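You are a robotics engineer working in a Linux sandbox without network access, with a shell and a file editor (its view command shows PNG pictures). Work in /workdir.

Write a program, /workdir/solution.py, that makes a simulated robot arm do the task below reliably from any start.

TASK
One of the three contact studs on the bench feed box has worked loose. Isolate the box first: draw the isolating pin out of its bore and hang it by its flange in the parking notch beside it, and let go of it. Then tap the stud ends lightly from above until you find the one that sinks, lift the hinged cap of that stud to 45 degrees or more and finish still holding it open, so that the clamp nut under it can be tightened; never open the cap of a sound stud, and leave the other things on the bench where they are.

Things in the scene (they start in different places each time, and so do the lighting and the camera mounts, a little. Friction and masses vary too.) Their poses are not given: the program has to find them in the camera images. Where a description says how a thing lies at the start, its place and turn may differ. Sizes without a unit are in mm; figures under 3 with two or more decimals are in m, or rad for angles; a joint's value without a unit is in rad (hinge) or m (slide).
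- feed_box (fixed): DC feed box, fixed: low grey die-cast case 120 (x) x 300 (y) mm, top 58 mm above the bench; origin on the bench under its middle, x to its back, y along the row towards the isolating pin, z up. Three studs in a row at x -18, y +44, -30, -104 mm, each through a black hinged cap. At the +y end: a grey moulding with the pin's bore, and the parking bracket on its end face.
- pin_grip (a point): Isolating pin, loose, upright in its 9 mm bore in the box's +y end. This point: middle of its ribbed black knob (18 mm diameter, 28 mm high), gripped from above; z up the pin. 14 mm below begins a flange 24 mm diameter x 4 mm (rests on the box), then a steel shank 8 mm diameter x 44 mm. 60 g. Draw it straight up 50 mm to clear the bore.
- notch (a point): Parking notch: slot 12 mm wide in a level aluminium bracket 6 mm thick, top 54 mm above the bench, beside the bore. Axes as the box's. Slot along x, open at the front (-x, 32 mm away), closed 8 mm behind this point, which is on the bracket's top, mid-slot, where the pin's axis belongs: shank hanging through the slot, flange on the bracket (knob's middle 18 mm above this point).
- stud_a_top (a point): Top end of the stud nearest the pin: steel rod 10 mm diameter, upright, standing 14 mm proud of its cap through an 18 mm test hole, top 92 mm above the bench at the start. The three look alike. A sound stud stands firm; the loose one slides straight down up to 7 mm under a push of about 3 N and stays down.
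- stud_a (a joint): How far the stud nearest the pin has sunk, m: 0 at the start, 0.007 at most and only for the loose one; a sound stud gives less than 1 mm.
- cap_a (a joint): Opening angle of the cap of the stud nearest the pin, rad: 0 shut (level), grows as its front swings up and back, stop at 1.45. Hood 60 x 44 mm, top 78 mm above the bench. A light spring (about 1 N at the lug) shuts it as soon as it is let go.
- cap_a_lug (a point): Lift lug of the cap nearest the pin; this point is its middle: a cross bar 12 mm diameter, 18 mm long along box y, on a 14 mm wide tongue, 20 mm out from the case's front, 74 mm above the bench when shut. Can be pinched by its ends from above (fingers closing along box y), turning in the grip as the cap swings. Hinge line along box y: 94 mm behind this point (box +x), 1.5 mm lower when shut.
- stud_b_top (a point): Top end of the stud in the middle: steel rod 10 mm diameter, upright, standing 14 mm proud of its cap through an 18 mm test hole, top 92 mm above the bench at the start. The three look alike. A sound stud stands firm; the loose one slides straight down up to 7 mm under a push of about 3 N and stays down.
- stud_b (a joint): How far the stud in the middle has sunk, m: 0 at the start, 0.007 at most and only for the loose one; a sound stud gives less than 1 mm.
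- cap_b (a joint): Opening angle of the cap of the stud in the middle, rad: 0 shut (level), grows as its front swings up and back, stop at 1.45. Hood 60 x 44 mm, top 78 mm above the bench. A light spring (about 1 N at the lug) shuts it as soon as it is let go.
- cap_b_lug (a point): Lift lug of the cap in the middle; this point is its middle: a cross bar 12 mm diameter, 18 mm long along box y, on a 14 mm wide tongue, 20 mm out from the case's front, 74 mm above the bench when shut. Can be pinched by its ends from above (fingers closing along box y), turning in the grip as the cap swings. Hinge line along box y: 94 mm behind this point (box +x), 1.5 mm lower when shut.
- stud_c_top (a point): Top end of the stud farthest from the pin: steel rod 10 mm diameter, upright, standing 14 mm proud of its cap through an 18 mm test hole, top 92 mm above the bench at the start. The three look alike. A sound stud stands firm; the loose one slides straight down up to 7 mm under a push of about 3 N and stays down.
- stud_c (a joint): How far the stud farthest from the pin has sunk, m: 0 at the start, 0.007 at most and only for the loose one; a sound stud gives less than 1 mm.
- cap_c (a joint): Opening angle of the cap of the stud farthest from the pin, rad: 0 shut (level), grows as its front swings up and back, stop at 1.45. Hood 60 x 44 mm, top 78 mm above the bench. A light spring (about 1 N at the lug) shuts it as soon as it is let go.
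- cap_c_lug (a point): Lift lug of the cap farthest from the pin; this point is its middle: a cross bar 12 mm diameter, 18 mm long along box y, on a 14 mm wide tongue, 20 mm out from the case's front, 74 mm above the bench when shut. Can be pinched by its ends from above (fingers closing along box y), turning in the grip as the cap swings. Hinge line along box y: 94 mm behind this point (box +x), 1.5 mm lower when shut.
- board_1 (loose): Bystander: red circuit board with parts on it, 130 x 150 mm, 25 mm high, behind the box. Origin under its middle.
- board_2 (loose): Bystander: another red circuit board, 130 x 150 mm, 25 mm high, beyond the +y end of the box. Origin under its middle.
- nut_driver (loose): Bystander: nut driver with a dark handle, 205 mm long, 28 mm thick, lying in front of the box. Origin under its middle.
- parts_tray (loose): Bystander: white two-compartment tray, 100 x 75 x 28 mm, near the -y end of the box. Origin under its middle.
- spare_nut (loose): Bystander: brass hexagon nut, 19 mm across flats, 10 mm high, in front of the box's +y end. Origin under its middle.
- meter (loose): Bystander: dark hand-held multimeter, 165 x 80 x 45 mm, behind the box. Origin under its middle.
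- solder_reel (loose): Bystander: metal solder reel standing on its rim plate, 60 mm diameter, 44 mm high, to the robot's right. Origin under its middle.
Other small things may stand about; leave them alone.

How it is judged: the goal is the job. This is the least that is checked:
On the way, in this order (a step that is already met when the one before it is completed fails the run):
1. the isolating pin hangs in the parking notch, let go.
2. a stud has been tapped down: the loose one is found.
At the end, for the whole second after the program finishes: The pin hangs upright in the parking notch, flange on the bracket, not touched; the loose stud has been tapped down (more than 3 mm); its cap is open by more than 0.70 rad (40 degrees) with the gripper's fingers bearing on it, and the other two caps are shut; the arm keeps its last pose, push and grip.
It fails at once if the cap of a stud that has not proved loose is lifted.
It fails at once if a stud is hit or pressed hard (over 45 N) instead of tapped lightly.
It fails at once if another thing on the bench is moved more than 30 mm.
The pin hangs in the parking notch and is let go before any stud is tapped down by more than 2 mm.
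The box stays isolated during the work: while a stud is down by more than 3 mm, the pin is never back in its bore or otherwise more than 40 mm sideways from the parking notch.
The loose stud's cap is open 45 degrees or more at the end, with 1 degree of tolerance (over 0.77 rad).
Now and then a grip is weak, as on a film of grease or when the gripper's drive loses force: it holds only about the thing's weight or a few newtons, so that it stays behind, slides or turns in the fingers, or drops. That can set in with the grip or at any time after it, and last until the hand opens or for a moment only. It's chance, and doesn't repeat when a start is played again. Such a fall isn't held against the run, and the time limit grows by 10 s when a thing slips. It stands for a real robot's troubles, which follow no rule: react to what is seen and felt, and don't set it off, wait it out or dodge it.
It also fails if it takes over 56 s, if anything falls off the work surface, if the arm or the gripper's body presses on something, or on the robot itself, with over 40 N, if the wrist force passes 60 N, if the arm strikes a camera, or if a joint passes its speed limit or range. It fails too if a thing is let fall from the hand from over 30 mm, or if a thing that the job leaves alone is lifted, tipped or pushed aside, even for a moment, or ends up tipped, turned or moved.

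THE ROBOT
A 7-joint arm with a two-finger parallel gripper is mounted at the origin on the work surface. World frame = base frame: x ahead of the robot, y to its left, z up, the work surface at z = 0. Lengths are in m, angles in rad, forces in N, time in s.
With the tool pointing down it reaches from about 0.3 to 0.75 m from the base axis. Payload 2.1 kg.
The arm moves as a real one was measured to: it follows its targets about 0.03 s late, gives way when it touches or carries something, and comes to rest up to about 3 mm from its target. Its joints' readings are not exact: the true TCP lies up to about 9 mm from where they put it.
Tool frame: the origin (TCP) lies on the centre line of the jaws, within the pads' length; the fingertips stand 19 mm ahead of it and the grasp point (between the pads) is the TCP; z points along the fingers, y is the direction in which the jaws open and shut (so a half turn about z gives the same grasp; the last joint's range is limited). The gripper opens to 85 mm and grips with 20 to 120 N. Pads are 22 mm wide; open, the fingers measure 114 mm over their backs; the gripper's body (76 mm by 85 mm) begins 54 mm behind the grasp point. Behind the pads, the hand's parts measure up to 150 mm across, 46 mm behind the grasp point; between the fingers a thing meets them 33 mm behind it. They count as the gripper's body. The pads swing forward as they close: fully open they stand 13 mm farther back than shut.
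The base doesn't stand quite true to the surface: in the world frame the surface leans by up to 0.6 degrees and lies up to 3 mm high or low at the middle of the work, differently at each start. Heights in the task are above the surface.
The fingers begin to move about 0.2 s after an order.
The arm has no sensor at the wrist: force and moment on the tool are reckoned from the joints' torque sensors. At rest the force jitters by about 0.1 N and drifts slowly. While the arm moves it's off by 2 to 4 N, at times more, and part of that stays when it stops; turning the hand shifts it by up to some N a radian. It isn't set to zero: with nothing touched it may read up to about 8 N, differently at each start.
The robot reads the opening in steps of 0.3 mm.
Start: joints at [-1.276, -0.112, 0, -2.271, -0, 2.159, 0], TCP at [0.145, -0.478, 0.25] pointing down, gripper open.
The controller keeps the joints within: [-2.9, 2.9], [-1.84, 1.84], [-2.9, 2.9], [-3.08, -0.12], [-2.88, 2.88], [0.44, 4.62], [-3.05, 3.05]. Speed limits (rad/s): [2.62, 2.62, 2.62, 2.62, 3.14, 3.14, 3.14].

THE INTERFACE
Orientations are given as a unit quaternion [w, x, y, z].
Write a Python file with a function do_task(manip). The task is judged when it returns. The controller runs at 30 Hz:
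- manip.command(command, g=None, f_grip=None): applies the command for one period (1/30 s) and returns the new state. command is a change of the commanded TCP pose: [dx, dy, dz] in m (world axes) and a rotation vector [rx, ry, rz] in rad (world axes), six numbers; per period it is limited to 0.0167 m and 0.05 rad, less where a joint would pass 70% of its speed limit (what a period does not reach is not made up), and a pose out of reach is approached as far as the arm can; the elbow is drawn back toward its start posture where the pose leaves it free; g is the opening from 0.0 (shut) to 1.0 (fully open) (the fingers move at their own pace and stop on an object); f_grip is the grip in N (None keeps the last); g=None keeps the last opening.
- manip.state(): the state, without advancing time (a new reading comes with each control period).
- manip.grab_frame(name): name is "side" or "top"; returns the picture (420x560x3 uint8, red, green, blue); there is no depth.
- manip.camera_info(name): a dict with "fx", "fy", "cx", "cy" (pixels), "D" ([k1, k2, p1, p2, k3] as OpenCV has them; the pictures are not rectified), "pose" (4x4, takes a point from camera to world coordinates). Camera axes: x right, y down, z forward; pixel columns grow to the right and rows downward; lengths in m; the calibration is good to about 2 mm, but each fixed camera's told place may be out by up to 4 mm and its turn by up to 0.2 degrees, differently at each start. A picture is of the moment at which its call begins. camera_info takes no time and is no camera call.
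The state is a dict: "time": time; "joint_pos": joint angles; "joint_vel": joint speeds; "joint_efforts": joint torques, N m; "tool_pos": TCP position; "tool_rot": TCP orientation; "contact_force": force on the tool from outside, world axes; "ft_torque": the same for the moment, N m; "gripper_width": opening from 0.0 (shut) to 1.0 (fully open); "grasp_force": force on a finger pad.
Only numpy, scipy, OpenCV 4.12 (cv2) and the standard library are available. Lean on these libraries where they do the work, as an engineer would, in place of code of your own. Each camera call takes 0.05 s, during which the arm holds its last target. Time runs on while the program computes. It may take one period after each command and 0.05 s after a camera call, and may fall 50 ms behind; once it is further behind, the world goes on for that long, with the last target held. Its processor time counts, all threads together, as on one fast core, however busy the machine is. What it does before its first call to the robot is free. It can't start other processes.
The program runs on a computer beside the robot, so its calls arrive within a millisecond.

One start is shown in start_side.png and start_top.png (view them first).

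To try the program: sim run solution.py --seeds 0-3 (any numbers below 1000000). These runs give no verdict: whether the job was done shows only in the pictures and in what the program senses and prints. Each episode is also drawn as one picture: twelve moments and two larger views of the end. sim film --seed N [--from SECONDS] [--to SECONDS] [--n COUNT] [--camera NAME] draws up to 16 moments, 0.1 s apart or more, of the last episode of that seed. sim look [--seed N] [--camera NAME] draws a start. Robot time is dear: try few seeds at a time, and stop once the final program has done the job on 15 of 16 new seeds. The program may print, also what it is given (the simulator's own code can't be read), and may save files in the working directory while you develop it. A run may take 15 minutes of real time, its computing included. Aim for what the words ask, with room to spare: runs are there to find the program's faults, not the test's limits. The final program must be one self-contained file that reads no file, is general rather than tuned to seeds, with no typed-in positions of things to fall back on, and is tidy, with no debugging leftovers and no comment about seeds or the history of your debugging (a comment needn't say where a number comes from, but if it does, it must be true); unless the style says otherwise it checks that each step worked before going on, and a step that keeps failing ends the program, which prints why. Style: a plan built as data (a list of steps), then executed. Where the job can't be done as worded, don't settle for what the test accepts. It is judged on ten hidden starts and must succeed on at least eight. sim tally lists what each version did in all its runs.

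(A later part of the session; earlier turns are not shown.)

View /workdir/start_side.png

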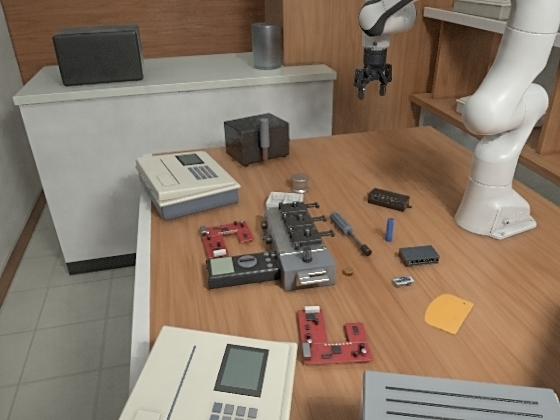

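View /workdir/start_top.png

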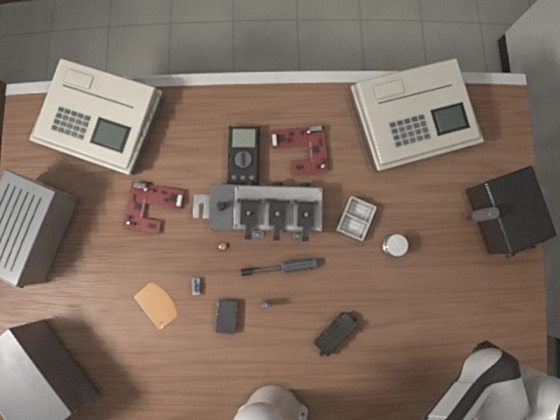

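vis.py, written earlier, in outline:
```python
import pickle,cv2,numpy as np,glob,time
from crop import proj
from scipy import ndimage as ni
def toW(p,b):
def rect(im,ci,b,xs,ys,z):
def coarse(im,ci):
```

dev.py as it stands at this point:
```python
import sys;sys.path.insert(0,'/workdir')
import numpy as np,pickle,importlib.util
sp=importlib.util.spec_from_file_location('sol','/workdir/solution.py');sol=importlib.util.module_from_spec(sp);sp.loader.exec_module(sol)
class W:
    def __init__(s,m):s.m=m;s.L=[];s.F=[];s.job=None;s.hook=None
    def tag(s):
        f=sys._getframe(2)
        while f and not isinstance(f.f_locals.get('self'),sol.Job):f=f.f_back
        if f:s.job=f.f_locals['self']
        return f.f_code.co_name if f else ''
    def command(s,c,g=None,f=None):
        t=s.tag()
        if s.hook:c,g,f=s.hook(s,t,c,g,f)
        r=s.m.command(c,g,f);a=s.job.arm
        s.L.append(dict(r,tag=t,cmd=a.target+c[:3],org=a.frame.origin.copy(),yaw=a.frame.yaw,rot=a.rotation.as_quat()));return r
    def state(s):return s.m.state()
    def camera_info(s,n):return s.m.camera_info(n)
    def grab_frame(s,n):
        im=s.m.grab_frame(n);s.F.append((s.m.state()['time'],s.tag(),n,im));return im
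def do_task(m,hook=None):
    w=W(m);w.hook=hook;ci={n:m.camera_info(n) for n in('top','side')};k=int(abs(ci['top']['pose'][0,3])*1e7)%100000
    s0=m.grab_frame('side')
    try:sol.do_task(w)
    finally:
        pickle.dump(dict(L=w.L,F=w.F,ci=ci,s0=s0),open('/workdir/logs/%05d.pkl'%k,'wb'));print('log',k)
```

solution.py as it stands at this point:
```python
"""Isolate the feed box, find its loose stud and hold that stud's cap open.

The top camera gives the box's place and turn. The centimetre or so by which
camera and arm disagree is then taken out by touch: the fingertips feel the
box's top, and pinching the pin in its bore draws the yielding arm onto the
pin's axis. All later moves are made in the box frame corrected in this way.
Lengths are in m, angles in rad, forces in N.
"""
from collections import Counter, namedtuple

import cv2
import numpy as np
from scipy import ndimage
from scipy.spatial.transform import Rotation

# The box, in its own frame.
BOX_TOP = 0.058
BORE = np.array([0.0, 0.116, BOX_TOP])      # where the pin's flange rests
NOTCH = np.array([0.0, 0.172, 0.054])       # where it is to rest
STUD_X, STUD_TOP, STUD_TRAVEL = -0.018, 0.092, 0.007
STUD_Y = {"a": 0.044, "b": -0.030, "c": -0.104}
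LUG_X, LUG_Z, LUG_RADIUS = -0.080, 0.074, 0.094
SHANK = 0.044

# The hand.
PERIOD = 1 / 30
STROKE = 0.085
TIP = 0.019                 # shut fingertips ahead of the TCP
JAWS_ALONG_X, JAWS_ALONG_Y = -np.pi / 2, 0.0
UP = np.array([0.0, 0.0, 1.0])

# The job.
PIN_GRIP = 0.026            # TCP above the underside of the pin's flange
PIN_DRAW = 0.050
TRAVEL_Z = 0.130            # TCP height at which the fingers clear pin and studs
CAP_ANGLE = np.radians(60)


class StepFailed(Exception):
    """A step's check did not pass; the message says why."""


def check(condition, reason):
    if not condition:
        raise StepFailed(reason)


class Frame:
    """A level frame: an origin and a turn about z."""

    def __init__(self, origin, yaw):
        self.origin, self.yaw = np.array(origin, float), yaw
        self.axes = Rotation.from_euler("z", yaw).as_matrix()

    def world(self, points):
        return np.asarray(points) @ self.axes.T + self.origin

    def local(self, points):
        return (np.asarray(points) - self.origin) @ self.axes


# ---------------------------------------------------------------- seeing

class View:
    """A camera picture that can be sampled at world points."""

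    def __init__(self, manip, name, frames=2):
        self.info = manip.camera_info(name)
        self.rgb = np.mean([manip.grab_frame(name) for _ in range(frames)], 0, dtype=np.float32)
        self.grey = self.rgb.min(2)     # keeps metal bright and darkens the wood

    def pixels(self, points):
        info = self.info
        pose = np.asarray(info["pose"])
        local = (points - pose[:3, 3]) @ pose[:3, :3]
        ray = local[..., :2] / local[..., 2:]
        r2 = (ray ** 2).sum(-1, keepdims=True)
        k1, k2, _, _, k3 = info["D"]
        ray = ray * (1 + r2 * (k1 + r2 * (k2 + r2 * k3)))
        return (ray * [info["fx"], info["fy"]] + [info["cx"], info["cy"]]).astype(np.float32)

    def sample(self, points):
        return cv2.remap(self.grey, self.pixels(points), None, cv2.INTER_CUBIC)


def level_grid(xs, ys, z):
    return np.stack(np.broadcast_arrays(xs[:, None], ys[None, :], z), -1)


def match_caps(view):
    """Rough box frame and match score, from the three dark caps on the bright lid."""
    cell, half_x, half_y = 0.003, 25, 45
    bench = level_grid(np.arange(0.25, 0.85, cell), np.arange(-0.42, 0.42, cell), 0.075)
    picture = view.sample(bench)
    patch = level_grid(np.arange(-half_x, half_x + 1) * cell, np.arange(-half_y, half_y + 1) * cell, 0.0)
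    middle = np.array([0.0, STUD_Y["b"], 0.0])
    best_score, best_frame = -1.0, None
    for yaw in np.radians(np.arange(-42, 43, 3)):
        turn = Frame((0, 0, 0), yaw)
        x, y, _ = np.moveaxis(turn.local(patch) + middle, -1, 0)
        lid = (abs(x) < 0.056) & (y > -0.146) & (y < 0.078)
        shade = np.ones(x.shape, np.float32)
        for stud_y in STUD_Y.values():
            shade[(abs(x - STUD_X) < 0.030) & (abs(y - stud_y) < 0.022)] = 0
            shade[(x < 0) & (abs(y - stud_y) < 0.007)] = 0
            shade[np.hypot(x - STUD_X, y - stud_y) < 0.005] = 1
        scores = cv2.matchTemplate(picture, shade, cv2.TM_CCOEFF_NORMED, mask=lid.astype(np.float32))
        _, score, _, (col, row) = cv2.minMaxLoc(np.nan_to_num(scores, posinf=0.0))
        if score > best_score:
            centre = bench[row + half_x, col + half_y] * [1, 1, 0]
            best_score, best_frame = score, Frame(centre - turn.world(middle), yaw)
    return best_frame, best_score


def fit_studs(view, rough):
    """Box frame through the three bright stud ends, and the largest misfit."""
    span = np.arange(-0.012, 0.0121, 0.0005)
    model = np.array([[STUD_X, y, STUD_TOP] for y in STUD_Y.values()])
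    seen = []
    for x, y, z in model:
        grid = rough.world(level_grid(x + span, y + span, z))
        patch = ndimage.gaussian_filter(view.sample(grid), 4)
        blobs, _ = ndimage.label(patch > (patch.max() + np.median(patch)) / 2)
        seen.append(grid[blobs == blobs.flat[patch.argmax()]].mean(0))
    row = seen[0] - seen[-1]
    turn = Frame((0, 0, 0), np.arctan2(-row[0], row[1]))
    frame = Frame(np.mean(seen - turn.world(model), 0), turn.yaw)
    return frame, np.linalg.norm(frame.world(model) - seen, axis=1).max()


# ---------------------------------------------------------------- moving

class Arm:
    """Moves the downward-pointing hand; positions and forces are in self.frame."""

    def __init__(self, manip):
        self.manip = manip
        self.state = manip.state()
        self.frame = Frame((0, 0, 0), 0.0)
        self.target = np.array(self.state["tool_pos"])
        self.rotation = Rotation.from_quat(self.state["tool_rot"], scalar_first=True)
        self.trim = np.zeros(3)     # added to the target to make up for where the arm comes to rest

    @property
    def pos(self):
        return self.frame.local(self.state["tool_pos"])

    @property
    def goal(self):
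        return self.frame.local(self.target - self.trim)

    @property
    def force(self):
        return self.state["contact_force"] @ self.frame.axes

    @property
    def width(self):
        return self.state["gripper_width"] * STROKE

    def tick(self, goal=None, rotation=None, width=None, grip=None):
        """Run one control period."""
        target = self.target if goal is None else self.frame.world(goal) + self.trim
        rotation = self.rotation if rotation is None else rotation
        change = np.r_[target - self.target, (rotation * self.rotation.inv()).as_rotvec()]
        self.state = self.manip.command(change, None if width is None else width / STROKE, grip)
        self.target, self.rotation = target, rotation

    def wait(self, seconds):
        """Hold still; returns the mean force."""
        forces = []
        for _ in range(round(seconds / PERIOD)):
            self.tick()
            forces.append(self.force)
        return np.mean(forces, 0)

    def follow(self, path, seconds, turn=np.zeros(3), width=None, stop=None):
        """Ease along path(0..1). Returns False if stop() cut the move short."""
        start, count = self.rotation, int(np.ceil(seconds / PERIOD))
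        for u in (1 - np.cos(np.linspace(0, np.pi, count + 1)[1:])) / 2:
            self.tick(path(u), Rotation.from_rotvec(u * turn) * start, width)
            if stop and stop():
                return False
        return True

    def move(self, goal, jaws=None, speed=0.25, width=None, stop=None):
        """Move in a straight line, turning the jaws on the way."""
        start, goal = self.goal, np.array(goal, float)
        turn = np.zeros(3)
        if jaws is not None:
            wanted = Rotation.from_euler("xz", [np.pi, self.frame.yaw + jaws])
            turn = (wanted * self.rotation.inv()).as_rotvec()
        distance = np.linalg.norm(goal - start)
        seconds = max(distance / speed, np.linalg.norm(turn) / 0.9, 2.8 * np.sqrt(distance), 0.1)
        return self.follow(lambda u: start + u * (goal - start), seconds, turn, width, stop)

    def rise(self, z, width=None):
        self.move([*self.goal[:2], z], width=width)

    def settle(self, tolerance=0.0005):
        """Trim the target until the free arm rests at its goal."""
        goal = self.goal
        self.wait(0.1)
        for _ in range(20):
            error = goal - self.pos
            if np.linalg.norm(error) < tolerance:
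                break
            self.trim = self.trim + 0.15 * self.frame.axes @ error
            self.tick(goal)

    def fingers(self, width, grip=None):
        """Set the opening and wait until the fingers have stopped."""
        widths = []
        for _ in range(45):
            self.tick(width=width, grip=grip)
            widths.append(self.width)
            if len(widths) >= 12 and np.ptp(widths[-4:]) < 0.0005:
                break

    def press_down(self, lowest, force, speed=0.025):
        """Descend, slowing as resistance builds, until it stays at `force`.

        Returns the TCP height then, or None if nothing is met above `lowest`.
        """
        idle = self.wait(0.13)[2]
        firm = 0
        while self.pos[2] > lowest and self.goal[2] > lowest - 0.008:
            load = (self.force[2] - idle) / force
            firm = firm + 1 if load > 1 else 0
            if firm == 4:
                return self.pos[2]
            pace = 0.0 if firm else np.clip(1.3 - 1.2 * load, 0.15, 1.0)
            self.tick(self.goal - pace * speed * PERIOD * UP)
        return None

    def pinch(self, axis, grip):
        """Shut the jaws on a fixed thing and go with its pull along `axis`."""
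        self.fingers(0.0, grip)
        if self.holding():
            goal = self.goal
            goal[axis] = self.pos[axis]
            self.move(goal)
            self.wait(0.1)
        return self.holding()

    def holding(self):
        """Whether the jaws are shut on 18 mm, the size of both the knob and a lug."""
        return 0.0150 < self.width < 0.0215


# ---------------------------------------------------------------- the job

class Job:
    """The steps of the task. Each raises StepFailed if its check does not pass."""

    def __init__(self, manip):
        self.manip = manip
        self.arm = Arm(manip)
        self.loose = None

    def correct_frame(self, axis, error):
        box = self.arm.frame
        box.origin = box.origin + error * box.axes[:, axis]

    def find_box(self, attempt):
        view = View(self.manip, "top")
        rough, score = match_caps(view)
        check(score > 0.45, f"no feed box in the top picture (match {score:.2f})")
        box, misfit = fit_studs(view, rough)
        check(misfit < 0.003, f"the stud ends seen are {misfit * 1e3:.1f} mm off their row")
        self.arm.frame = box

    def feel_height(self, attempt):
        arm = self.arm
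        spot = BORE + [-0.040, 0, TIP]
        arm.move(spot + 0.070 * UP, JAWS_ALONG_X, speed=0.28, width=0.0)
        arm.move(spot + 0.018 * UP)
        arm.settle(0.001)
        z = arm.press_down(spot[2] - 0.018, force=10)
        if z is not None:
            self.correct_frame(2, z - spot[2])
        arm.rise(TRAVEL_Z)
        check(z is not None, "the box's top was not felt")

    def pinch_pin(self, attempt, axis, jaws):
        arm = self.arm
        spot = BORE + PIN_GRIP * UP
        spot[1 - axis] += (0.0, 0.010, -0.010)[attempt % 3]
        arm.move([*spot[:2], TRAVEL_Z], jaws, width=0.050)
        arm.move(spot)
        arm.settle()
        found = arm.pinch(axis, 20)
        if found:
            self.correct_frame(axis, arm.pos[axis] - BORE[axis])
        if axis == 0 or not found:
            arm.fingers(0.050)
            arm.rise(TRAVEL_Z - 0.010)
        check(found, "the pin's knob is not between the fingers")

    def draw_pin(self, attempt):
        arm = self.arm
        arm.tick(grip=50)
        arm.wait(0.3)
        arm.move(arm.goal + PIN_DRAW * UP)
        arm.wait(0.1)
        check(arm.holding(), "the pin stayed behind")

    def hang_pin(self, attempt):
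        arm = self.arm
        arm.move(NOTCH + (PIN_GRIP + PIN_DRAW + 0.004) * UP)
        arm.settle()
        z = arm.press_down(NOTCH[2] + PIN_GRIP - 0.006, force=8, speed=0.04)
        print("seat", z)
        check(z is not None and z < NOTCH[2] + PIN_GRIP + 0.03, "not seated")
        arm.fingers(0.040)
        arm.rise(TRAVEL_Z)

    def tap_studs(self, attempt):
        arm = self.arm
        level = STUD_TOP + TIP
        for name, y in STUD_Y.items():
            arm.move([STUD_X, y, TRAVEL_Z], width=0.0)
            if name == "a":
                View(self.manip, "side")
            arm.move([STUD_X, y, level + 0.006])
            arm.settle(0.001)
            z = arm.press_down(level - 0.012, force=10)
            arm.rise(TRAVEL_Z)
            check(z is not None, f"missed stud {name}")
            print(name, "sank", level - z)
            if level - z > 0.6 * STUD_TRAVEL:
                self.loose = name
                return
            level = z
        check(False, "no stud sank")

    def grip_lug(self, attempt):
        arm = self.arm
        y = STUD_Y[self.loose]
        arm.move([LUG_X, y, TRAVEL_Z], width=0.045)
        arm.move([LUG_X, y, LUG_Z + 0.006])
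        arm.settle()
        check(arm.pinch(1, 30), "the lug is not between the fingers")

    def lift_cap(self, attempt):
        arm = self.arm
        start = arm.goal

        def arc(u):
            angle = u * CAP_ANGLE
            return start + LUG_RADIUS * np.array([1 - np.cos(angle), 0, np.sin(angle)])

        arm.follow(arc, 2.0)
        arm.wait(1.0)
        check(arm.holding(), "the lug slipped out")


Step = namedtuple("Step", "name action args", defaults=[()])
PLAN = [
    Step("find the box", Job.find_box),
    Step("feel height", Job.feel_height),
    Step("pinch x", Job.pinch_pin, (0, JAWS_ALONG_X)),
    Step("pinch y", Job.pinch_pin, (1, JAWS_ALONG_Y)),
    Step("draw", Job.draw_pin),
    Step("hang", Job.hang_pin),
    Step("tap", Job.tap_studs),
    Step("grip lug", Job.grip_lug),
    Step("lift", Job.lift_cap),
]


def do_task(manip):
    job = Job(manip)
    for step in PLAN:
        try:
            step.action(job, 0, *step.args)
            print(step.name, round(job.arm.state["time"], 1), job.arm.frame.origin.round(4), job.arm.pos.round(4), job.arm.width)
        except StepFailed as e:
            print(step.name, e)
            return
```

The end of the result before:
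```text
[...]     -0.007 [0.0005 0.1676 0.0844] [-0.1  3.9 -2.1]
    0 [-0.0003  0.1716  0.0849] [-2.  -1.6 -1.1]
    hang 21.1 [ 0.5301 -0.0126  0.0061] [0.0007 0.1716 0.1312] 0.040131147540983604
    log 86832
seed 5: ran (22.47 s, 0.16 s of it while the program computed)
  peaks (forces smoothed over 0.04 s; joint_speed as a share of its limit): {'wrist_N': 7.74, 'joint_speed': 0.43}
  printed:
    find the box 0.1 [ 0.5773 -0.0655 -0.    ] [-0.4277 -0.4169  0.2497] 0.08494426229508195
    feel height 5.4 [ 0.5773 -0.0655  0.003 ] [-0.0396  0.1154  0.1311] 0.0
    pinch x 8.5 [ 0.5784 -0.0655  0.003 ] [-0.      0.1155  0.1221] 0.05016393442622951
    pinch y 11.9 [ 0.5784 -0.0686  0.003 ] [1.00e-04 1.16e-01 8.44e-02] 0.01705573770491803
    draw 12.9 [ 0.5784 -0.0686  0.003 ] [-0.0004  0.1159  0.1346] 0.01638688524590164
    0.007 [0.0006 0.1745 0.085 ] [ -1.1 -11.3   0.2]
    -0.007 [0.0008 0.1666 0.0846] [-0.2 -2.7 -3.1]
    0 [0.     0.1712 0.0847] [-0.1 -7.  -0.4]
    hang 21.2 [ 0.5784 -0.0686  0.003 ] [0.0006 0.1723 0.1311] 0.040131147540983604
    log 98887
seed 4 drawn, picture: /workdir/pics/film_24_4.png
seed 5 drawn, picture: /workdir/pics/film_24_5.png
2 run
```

```bash
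cd /workdir; cat > v2.py <<'E'
from vis import *
rows=[]
for f in sorted(glob.glob('logs/*.pkl')):
    d=pickle.load(open(f,'rb'));S=[x for x in d['F'] if x[2]=='side']
    if not S:continue
    l=d['L'][0];b=(*l['org'][:2],l['yaw']);ci=d['ci']['side']
    u,v=proj(toW([0,.14,.07],b),ci)[0].astype(int)
    rows.append(np.vstack([cv2.resize(im[v-35:v+35,u-40:u+40],None,fx=5,fy=5,interpolation=cv2.INTER_CUBIC) for im in(d['s0'],S[0][3])]))
cv2.imwrite('pics/v.png',np.hstack(rows)[...,::-1])
E
python v2.py
```

View /workdir/pics/v.png

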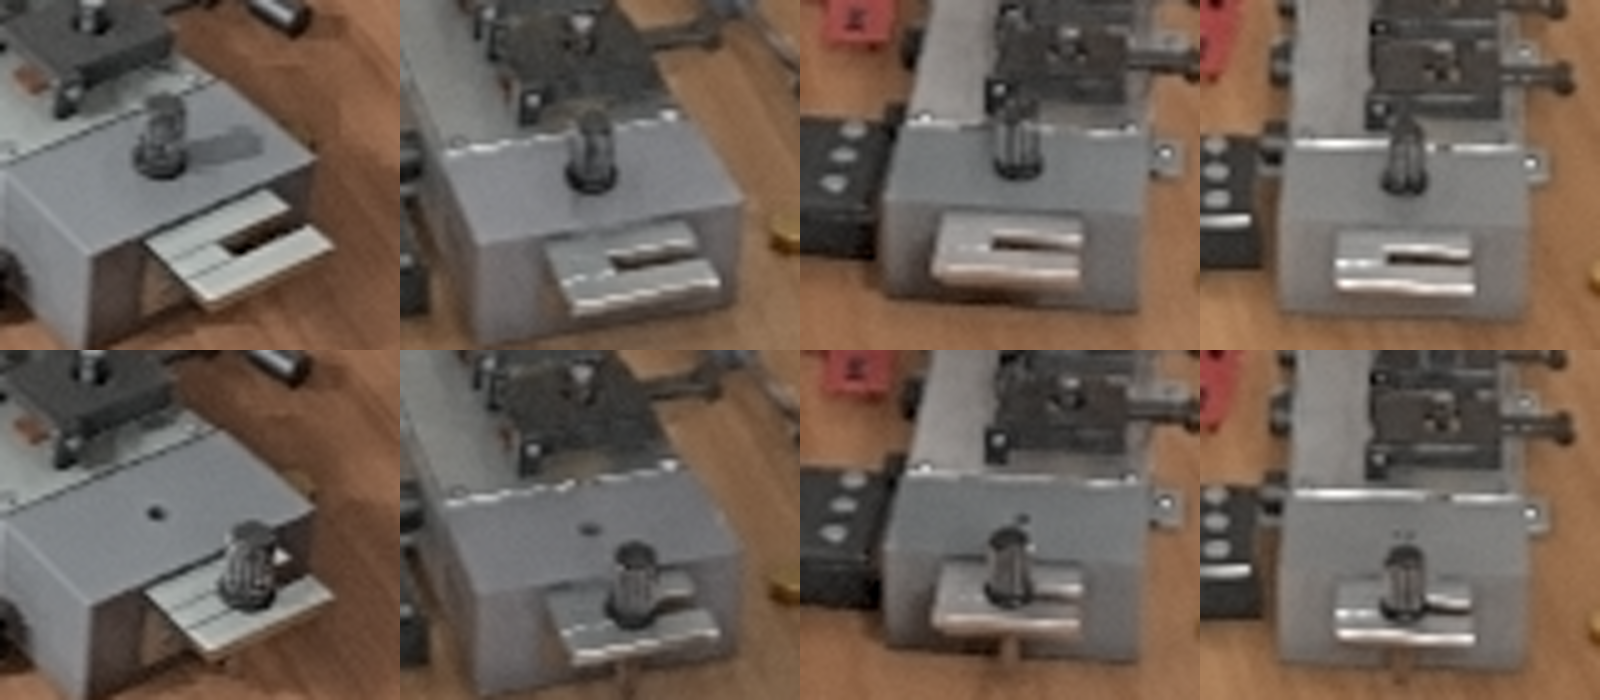

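```bash
cd /workdir; python - <<'E'
s=open('solution.py').read()
s=s.replace('''BORE = np.array([0.0, 0.116, BOX_TOP])      # where the pin's flange rests
NOTCH = np.array([0.0, 0.172, 0.054])       # where it is to rest
''','''BORE = np.array([0.0, 0.118, 0.058])        # where the pin's flange rests at the start
NOTCH = np.array([0.0, 0.172, 0.054])       # where it is to rest
''').replace("BOX_TOP = 0.058\n","").replace("SHANK = 0.044\n","FLANGE_RADIUS, KNOB_RADIUS, KNOB_TOP = 0.012, 0.009, 0.032\n")
s=s.replace('''CAP_ANGLE = np.radians(60)
''','''LOOKOUT = (-0.040, -0.130, 0.140)           # from here the arm hides neither bore nor notch
CAP_ANGLE = np.radians(62)
PINCH_FORCE, PIN_FORCE, LUG_FORCE, TAP_FORCE = 20, 50, 30, 10
TRIES = 4
''')
s=s.replace('''def check(condition''','''class GiveUp(Exception):
    """Something is wrong that another try cannot mend."""


def check(condition''')
s=s.replace('''# ---------------------------------------------------------------- moving
''','''def pin_match(view, box, plate, place):
    """How well the points `plate` show the dark outline of a pin upright at `place`."""
    eye = box.local(np.asarray(view.info["pose"])[:3, 3])
    covered = np.zeros(len(plate), bool)
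    for height, radius in [(0.002, FLANGE_RADIUS), (KNOB_TOP / 2, KNOB_RADIUS), (KNOB_TOP, KNOB_RADIUS)]:
        centre = place + height * UP
        along_ray = plate + (eye - plate) * height / (eye[2] - place[2])
        covered |= np.linalg.norm(along_ray - centre, axis=1) < radius
    return -np.corrcoef(covered, view.sample(box.world(plate)[None])[0])[0, 1]


def locate_pin(view, box):
    """Where the pin stands, in the slot or in the bore; None if it is in neither."""
    around = level_grid(np.arange(-0.030, 0.0301, 0.001), np.arange(-0.020, 0.0201, 0.001), 0.0).reshape(-1, 3)
    x, y, _ = around.T
    bracket = NOTCH + around[(abs(y) > 0.007) | (x > 0.009)]
    moulding = BORE + around[np.hypot(x, y) > 0.006]
    options = [(bracket, NOTCH + [shift, 0, 0]) for shift in np.arange(-0.026, 0.0081, 0.001)]
    options.append((moulding, BORE))
    scores = [pin_match(view, box, plate, place) for plate, place in options]
    print("scores", np.round([max(scores[:-1]), scores[-1]], 2), options[np.argmax(scores)][1])
    return options[np.argmax(scores)][1] if max(scores) > 0.55 else None


# ---------------------------------------------------------------- moving
''')
a=s.index('    def pinch(self, axis, grip)')
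s=s[:a]+'''    def pinch(self, axis, grip):
        """Shut the jaws on a fixed thing and go with its pull along `axis`."""
        self.fingers(0.0, grip)
        if self.holding():
            goal = self.goal
            goal[axis] = self.pos[axis]
            self.move(goal)
            self.wait(0.1)
        return self.holding()

    def holding(self):
        """Whether the jaws are shut on about 18 mm, the size of both the knob and a lug."""
        return 0.0145 < self.width < 0.0215

    def grips_with(self, force):
        return self.holding() and self.state["grasp_force"] > force / 2


# ---------------------------------------------------------------- the job

class Job:
    """The steps of the task. `attempt` counts a step's earlier failures."""

    def __init__(self, manip):
        self.manip = manip
        self.arm = Arm(manip)
        self.seen_box = None    # the box frame as the top camera has it; the arm's is corrected by touch
        self.pin = BORE         # where the pin last stood
        self.loose = None       # name of the stud that sank

    def correct_frame(self, axis, error):
        box = self.arm.frame
        self.arm.frame = Frame(box.origin + error * box.axes[:, axis], box.yaw)

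    def find_box(self, attempt):
        view = View(self.manip, "top")
        rough, score = match_caps(view)
        check(score > 0.45, f"no feed box in the top picture (match {score:.2f})")
        box, misfit = fit_studs(view, rough)
        check(misfit < 0.003, f"the stud ends seen are {misfit * 1e3:.1f} mm off their row")
        self.seen_box = self.arm.frame = box

    def feel_height(self, attempt):
        """Touch the box's top in front of the pin."""
        arm = self.arm
        spot = BORE + [-0.040, 0, TIP]
        arm.move(spot + 0.070 * UP, JAWS_ALONG_X, speed=0.28, width=0.0)
        arm.move(spot + 0.018 * UP)
        arm.settle(0.001)
        z = arm.press_down(spot[2] - 0.018, TAP_FORCE)
        if z is not None:
            self.correct_frame(2, z - spot[2])
        arm.rise(TRAVEL_Z)
        check(z is not None, "the box's top was not felt")

    def pinch_pin(self, attempt, axis):
        """Pinch the knob along a box axis. In its bore it shows where the box is on that axis."""
        arm = self.arm
        spot = self.pin + PIN_GRIP * UP
        if axis == X:
            spot[Y] += (0.0, -0.010, 0.010)[attempt % 3]
        arm.move([*spot[:2], TRAVEL_Z], JAWS_ALONG_X if axis == X else JAWS_ALONG_Y, width=0.050)
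        arm.move(spot)
        arm.settle()
        if not arm.pinch(axis, PINCH_FORCE):
            self.let_go()
            raise StepFailed("the pin's knob is not between the fingers")
        if self.pin is BORE:
            self.correct_frame(axis, arm.pos[axis] - BORE[axis])

    def let_go(self):
        self.arm.fingers(0.045)
        self.arm.rise(max(TRAVEL_Z, self.arm.goal[2]))

    def feel_pin(self, attempt):
        self.pinch_pin(attempt, X)
        self.let_go()

    def grip_pin(self, attempt):
        arm = self.arm
        self.pinch_pin(attempt, Y)
        arm.fingers(0.0, PIN_FORCE)
        if not arm.grips_with(PIN_FORCE):
            self.let_go()
            raise StepFailed("the grip on the pin is weak")

    def lower_pin(self, place):
        """Lower the pin until it stops. False if it stops high, standing on its tip."""
        seat = place[2] + PIN_GRIP
        self.arm.settle()
        z = self.arm.press_down(seat - 0.008, 8, speed=0.04)
        return z is None or z < seat + 0.034

    def draw_pin(self, attempt):
        """Draw the pin up, then nudge it sideways to feel that the shank is clear."""
        arm = self.arm
        top = arm.goal + PIN_DRAW * UP
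        for _ in range(2):
            arm.move(top, speed=0.06)
            idle = arm.wait(0.15)
            check(arm.holding(), "the pin slid out of the fingers")
            start, width = arm.pos, arm.width
            arm.move(top + [0, 0.008, 0])
            drag = (idle - arm.wait(0.15))[Y]
            print("nudge", (arm.pos - start).round(4), drag.round(1), arm.width - width)
            if arm.pos[Y] - start[Y] > 0.005 and drag < 5 and abs(arm.width - width) < 0.001:
                return
            arm.move(top)
            check(not self.lower_pin(self.pin), "the pin slid down in the fingers and was put back")
        arm.move(top)

    def hang_pin(self, attempt):
        """Carry the pin low over the box, so that it cannot fall far, and lower it into the slot."""
        arm = self.arm
        dx, dy = [(0.0, 0.0), (-0.005, 0.0025), (-0.005, -0.0025), (-0.014, 0.0)][attempt % 4]
        arm.move([NOTCH[X] + dx, NOTCH[Y] + dy, arm.goal[2]])
        if arm.holding() and not self.lower_pin(NOTCH):
            arm.rise(arm.pos[2] + 0.004)
            raise StepFailed("the pin's tip does not enter the slot")

    def release_pin(self, attempt):
        """Let go, move out of the camera's way and see that the pin hangs in the notch."""
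        self.let_go()
        self.arm.move(LOOKOUT, width=0.0)
        for _ in range(3):
            self.pin = locate_pin(View(self.manip, "top"), self.seen_box)
            if self.pin is not None:
                break
        else:
            raise GiveUp("the pin is neither in the notch nor in its bore")
        check(self.pin is not BORE, "the pin is still in its bore")
        check(abs(self.pin[X] - NOTCH[X]) < 0.0065, "the pin hangs too far along the slot")

    def tap(self, y, level):
        """Tap the stud at y, whose end should stop the TCP at `level`; returns how much lower it did."""
        arm = self.arm
        arm.move([STUD_X, y, TRAVEL_Z], width=0.0)
        arm.move([STUD_X, y, level + 0.006])
        arm.settle(0.001)
        z = arm.press_down(level - STUD_TRAVEL - 0.004, TAP_FORCE)
        arm.rise(TRAVEL_Z)
        check(z is not None, "the fingertips missed a stud")
        return level - z

    def find_loose_stud(self, attempt):
        """Each sound stud is the height reference for the next, which cancels the bench's lean."""
        level = STUD_TOP + TIP
        for name, y in STUD_Y.items():
            sunk = self.tap(y, level)
            print(f"stud {name}: {sunk * 1e3:.1f} mm down")
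            if abs(sunk - STUD_TRAVEL) < 0.0027:
                self.loose = name
                return
            check(abs(sunk) < 0.0027, f"stud {name} is neither clearly firm nor clearly loose")
            level -= sunk
        raise StepFailed("no stud sank")

    def grip_lug(self, attempt):
        arm = self.arm
        y = STUD_Y[self.loose]
        arm.move([LUG_X, y, TRAVEL_Z], width=0.045)
        arm.move([LUG_X, y, LUG_Z + 0.006])
        arm.settle()
        arm.pinch(Y, LUG_FORCE)
        if not arm.grips_with(LUG_FORCE):
            self.let_go()
            raise StepFailed("no firm grip on the lug")

    def open_cap(self, attempt):
        """Swing the lug about the hinge and see that it stays in the grip."""
        arm = self.arm
        start, width = arm.goal, arm.width
        angle = 0.0

        def swing_to(end, seconds, stop=None):
            def arc(u, begin=angle):
                nonlocal angle
                angle = begin + u * (end - begin)
                return start + LUG_RADIUS * np.array([1 - np.cos(angle), 0, np.sin(angle)])
            return arm.follow(arc, seconds, stop=stop)

        def slipping():
            return not arm.grips_with(LUG_FORCE) or abs(arm.width - width) > 0.0015

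        if swing_to(CAP_ANGLE, 2.0, slipping) and swing_to(CAP_ANGLE, 1.0, slipping):
            return
        arm.wait(0.2)
        if arm.holding():
            swing_to(0.0, 0.3 + angle)
        self.let_go()
        raise StepFailed("the lug slipped in the fingers")


# A failed step is tried again, or the plan is taken up at the step named by `otherwise`.
Step = namedtuple("Step", "name action otherwise", defaults=[None])
PLAN = [
    Step("find the box", Job.find_box),
    Step("feel the box's height", Job.feel_height),
    Step("feel the pin's place", Job.feel_pin),
    Step("grip the pin", Job.grip_pin),
    Step("draw the pin", Job.draw_pin, otherwise="leave the pin parked"),
    Step("hang the pin in the notch", Job.hang_pin),
    Step("leave the pin parked", Job.release_pin, otherwise="grip the pin"),
    Step("find the loose stud", Job.find_loose_stud),
    Step("grip its cap's lug", Job.grip_lug),
    Step("hold the cap open", Job.open_cap, otherwise="grip its cap's lug"),
]


def do_task(manip):
    job = Job(manip)
    names = [step.name for step in PLAN]
    failures = Counter()
    index = 0
    while index < len(PLAN):
        step = PLAN[index]
        try:
            step.action(job, failures[step.name])
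            index += 1
        except (StepFailed, GiveUp) as reason:
            failures[step.name] += 1
            if isinstance(reason, GiveUp) or failures[step.name] == TRIES:
                print(f"Stopped, could not {step.name}: {reason}")
                return
            print(f"Could not {step.name}: {reason}")
            index = names.index(step.otherwise or step.name)
    print(f"Done: the pin is parked and the cap of loose stud {job.loose} is held open")
'''
s=s.replace("UP = np.array([0.0, 0.0, 1.0])\n","").replace("# The box, in its own frame.","X, Y = 0, 1\nUP = np.array([0.0, 0.0, 1.0])\n\n# The box, in its own frame.")
open('solution.py','w').write(s)
E
sim run dev.py --seeds 6-13 | grep -v drawn
```

```text
seed 6: ran (29.26 s, 0.14 s of it while the program computed)
  peaks (forces smoothed over 0.04 s; joint_speed as a share of its limit): {'wrist_N': 9.05, 'joint_speed': 0.43}
  printed:
    nudge [-0.0006  0.009  -0.0004] 0.9 0.0
    scores [ 0.67 -0.17] [2.42861287e-17 1.72000000e-01 5.40000000e-02]
    stud a: 7.0 mm down
    Done: the pin is parked and the cap of loose stud a is held open
    log 64652
seed 7: ran (34.75 s, 0.17 s of it while the program computed)
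  peaks (forces smoothed over 0.04 s; joint_speed as a share of its limit): {'wrist_N': 12.08, 'joint_speed': 0.43}
  printed:
    nudge [-0.0007  0.009  -0.0004] 0.5 0.0
    scores [ 0.7  -0.37] [2.42861287e-17 1.72000000e-01 5.40000000e-02]
    stud a: 0.7 mm down
    stud b: 0.6 mm down
    stud c: 7.5 mm down
    Done: the pin is parked and the cap of loose stud c is held open
    log 23418
seed 8: ran (32.61 s, 0.16 s of it while the program computed)
  peaks (forces smoothed over 0.04 s; joint_speed as a share of its limit): {'wrist_N': 10.28, 'joint_speed': 0.43}
  printed:
    nudge [-0.0007  0.0091 -0.0003] 2.1 0.0
    scores [ 0.71 -0.05] [-0.001  0.172  0.054]
    stud a: 0.0 mm down
    stud b: 6.7 mm down
    Done: the pin is parked and the cap of loose stud b is held open
    log 59802
seed 9: ran (35.13 s, 0.15 s of it while the program computed)
  peaks (forces smoothed over 0.04 s; joint_speed as a share of its limit): {'wrist_N': 10.94, 'joint_speed': 0.43}
  printed:
    nudge [-0.0009  0.0092 -0.0001] 0.4 0.0
    scores [ 0.56 -0.09] [-0.001  0.172  0.054]
    stud a: -0.1 mm down
    stud b: -0.3 mm down
    stud c: 6.5 mm down
    Done: the pin is parked and the cap of loose stud c is held open
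    log 71307
seed 10: ran (35.04 s, 0.16 s of it while the program computed)
  peaks (forces smoothed over 0.04 s; joint_speed as a share of its limit): {'wrist_N': 11.41, 'joint_speed': 0.43}
  printed:
    nudge [-0.0007  0.0092 -0.0001] 1.5 0.0
    scores [ 0.56 -0.12] [-0.001  0.172  0.054]
    stud a: 0.3 mm down
    stud b: 0.2 mm down
    stud c: 7.0 mm down
    Done: the pin is parked and the cap of loose stud c is held open
    log 48297
seed 11: ran (30.07 s, 0.15 s of it while the program computed)
  peaks (forces smoothed over 0.04 s; joint_speed as a share of its limit): {'wrist_N': 10.38, 'joint_speed': 0.43}
  printed:
    nudge [-0.0007  0.0091 -0.0002] 0.3 0.0
    scores [ 0.55 -0.14] [-0.002  0.172  0.054]
    stud a: 6.3 mm down
    Done: the pin is parked and the cap of loose stud a is held open
    log 29364
seed 12: ran (34.57 s, 0.12 s of it while the program computed)
  peaks (forces smoothed over 0.04 s; joint_speed as a share of its limit): {'wrist_N': 10.81, 'joint_speed': 0.44}
  printed:
    nudge [-0.0009  0.0091 -0.0001] 0.7 0.0
    scores [ 0.61 -0.18] [-0.002  0.172  0.054]
    stud a: -0.7 mm down
    stud b: -0.6 mm down
    stud c: 6.2 mm down
    Done: the pin is parked and the cap of loose stud c is held open
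    log 22874
seed 13: ran (34.85 s, 0.13 s of it while the program computed)
  peaks (forces smoothed over 0.04 s; joint_speed as a share of its limit): {'wrist_N': 10.87, 'joint_speed': 0.44}
  printed:
    nudge [-0.0006  0.009  -0.0004] 0.6 0.0
    scores [ 0.62 -0.07] [-0.002  0.172  0.054]
    stud a: 0.3 mm down
    stud b: 0.3 mm down
    stud c: 6.9 mm down
    Done: the pin is parked and the cap of loose stud c is held open
    log 12293
8 run
```

```bash
cd /workdir; cat > v3.py <<'E'
from vis import *
rows=[]
for f in sorted(glob.glob('logs/*.pkl')):
    d=pickle.load(open(f,'rb'));S=[x for x in d['F'] if x[2]=='top']
    if len(S)<3:continue
    l=d['L'][0];b=(*l['org'][:2],l['yaw']);ci=d['ci']['top']
    rows.append(np.vstack([rect(im,ci,b,np.arange(.05,-.05,-.0005),np.arange(.205,.095,-.0005),.054) for im in(S[0][3],S[-1][3])]+[cv2.resize(S[-1][3],(220,165))]))
cv2.imwrite('pics/v.png',np.hstack(rows[:8])[...,::-1])
E
python v3.py
```

View /workdir/pics/v.png

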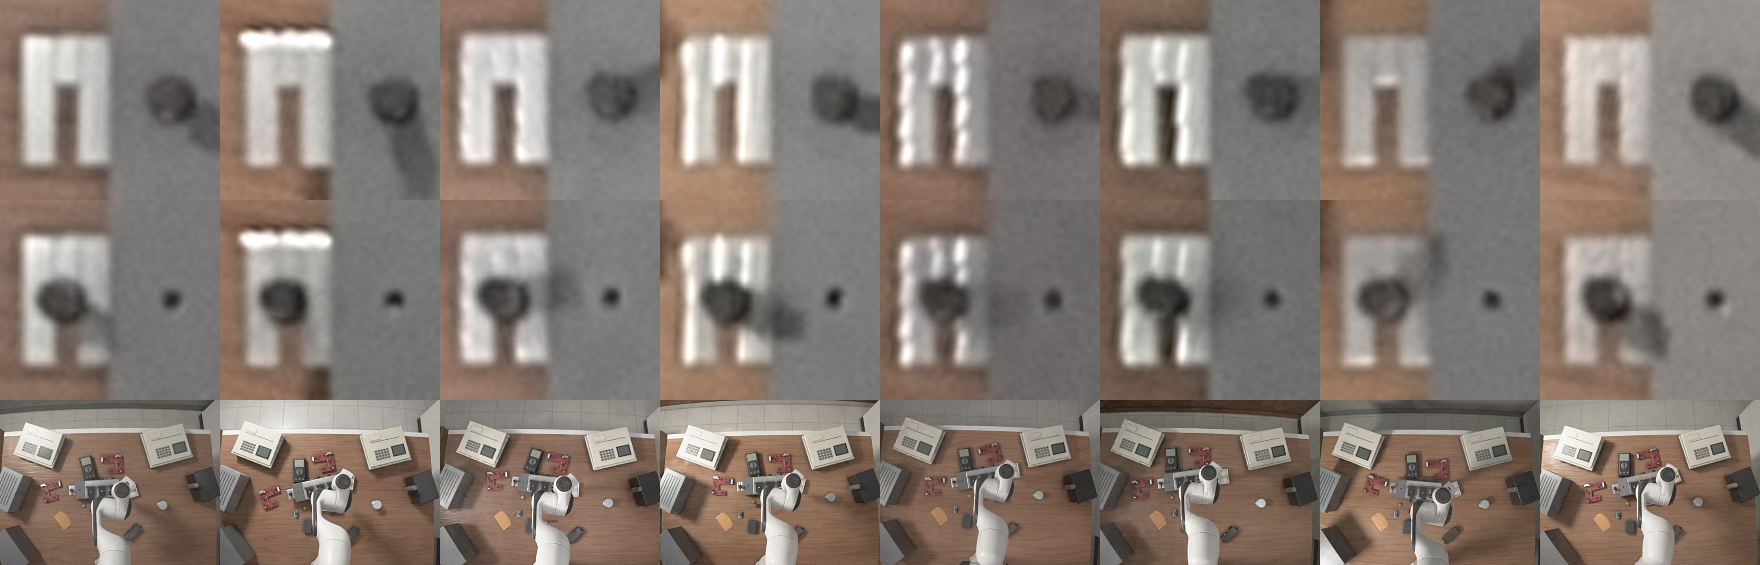

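```bash
cd /workdir; python - <<'E'
s=open('solution.py').read()
a=s.index("    covered = np.zeros(len(plate), bool)");b=s.index("def locate_pin")
s=s[:a]+'''    outside = np.full(len(plate), np.inf)
    for height, radius in [(0.002, FLANGE_RADIUS), (KNOB_TOP / 2, KNOB_RADIUS), (KNOB_TOP, KNOB_RADIUS)]:
        along_ray = plate + (eye - plate) * height / (eye[2] - place[2])
        outside = np.minimum(outside, np.linalg.norm(along_ray - place - height * UP, axis=1) - radius)
    expected = np.tanh(outside / 0.0025)    # the outline, as blurred as the picture
    grey = view.sample(box.world(plate)[None])[0]
    return np.corrcoef(expected, np.minimum(grey, np.median(grey)))[0, 1]     # glints cut off


'''+s[b:]
s=s.replace("np.arange(-0.030, 0.0301, 0.001), np.arange(-0.020, 0.0201, 0.001)","np.arange(-0.027, 0.0271, 0.001), np.arange(-0.018, 0.0181, 0.001)").replace("(abs(y) > 0.007) | (x > 0.009)","(abs(y) > 0.0085) | (x > 0.0105)").replace("np.hypot(x, y) > 0.006","np.hypot(x, y) > 0.0075")
open('solution.py','w').write(s)
E
cat > t3.py <<'E'
import pickle,glob,numpy as np,solution as S,time
class M:
    def __init__(s,ci,im):s.ci=ci;s.im=list(im)
    def camera_info(s,n):return s.ci
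    def grab_frame(s,n):return s.im.pop()
for f in sorted(glob.glob('logs/*.pkl')):
    d=pickle.load(open(f,'rb'));F=[x[3] for x in d['F'] if x[2]=='top']
    l=d['L'][0];b=S.Frame(l['org'],l['yaw'])
    S.locate_pin(S.View(M(d['ci']['top'],F[:2]),'top'),b)
    if len(F)>2:print('      ',end='');S.locate_pin(S.View(M(d['ci']['top'],F[-2:]),'top'),b)
E
python t3.py
```

```text
scores [0.1  0.71] [0.    0.118 0.058]
scores [-0.14  0.76] [0.    0.118 0.058]
      scores [ 0.69 -0.12] [-0.002  0.172  0.054]
scores [-0.17  0.89] [0.    0.118 0.058]
scores [0.04 0.63] [0.    0.118 0.058]
      scores [ 0.85 -0.25] [-0.002  0.172  0.054]
scores [-0.02  0.82] [0.    0.118 0.058]
      scores [ 0.79 -0.22] [-0.001  0.172  0.054]
scores [0.21 0.71] [0.    0.118 0.058]
      scores [ 0.65 -0.18] [-0.003  0.172  0.054]
scores [-0.13  0.88] [0.    0.118 0.058]
      scores [ 0.81 -0.12] [-0.001  0.172  0.054]
scores [-0.11  0.89] [0.    0.118 0.058]
      scores [0.84 0.01] [-0.001  0.172  0.054]
scores [-0.14  0.87] [0.    0.118 0.058]
scores [-0.    0.71] [0.    0.118 0.058]
      scores [ 0.73 -0.24] [2.42861287e-17 1.72000000e-01 5.40000000e-02]
scores [0.16 0.73] [0.    0.118 0.058]
      scores [ 0.56 -0.1 ] [-0.002  0.172  0.054]
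scores [-0.2   0.89] [0.    0.118 0.058]
scores [-0.11  0.85] [0.    0.118 0.058]
scores [-0.04  0.73] [0.    0.118 0.058]
```

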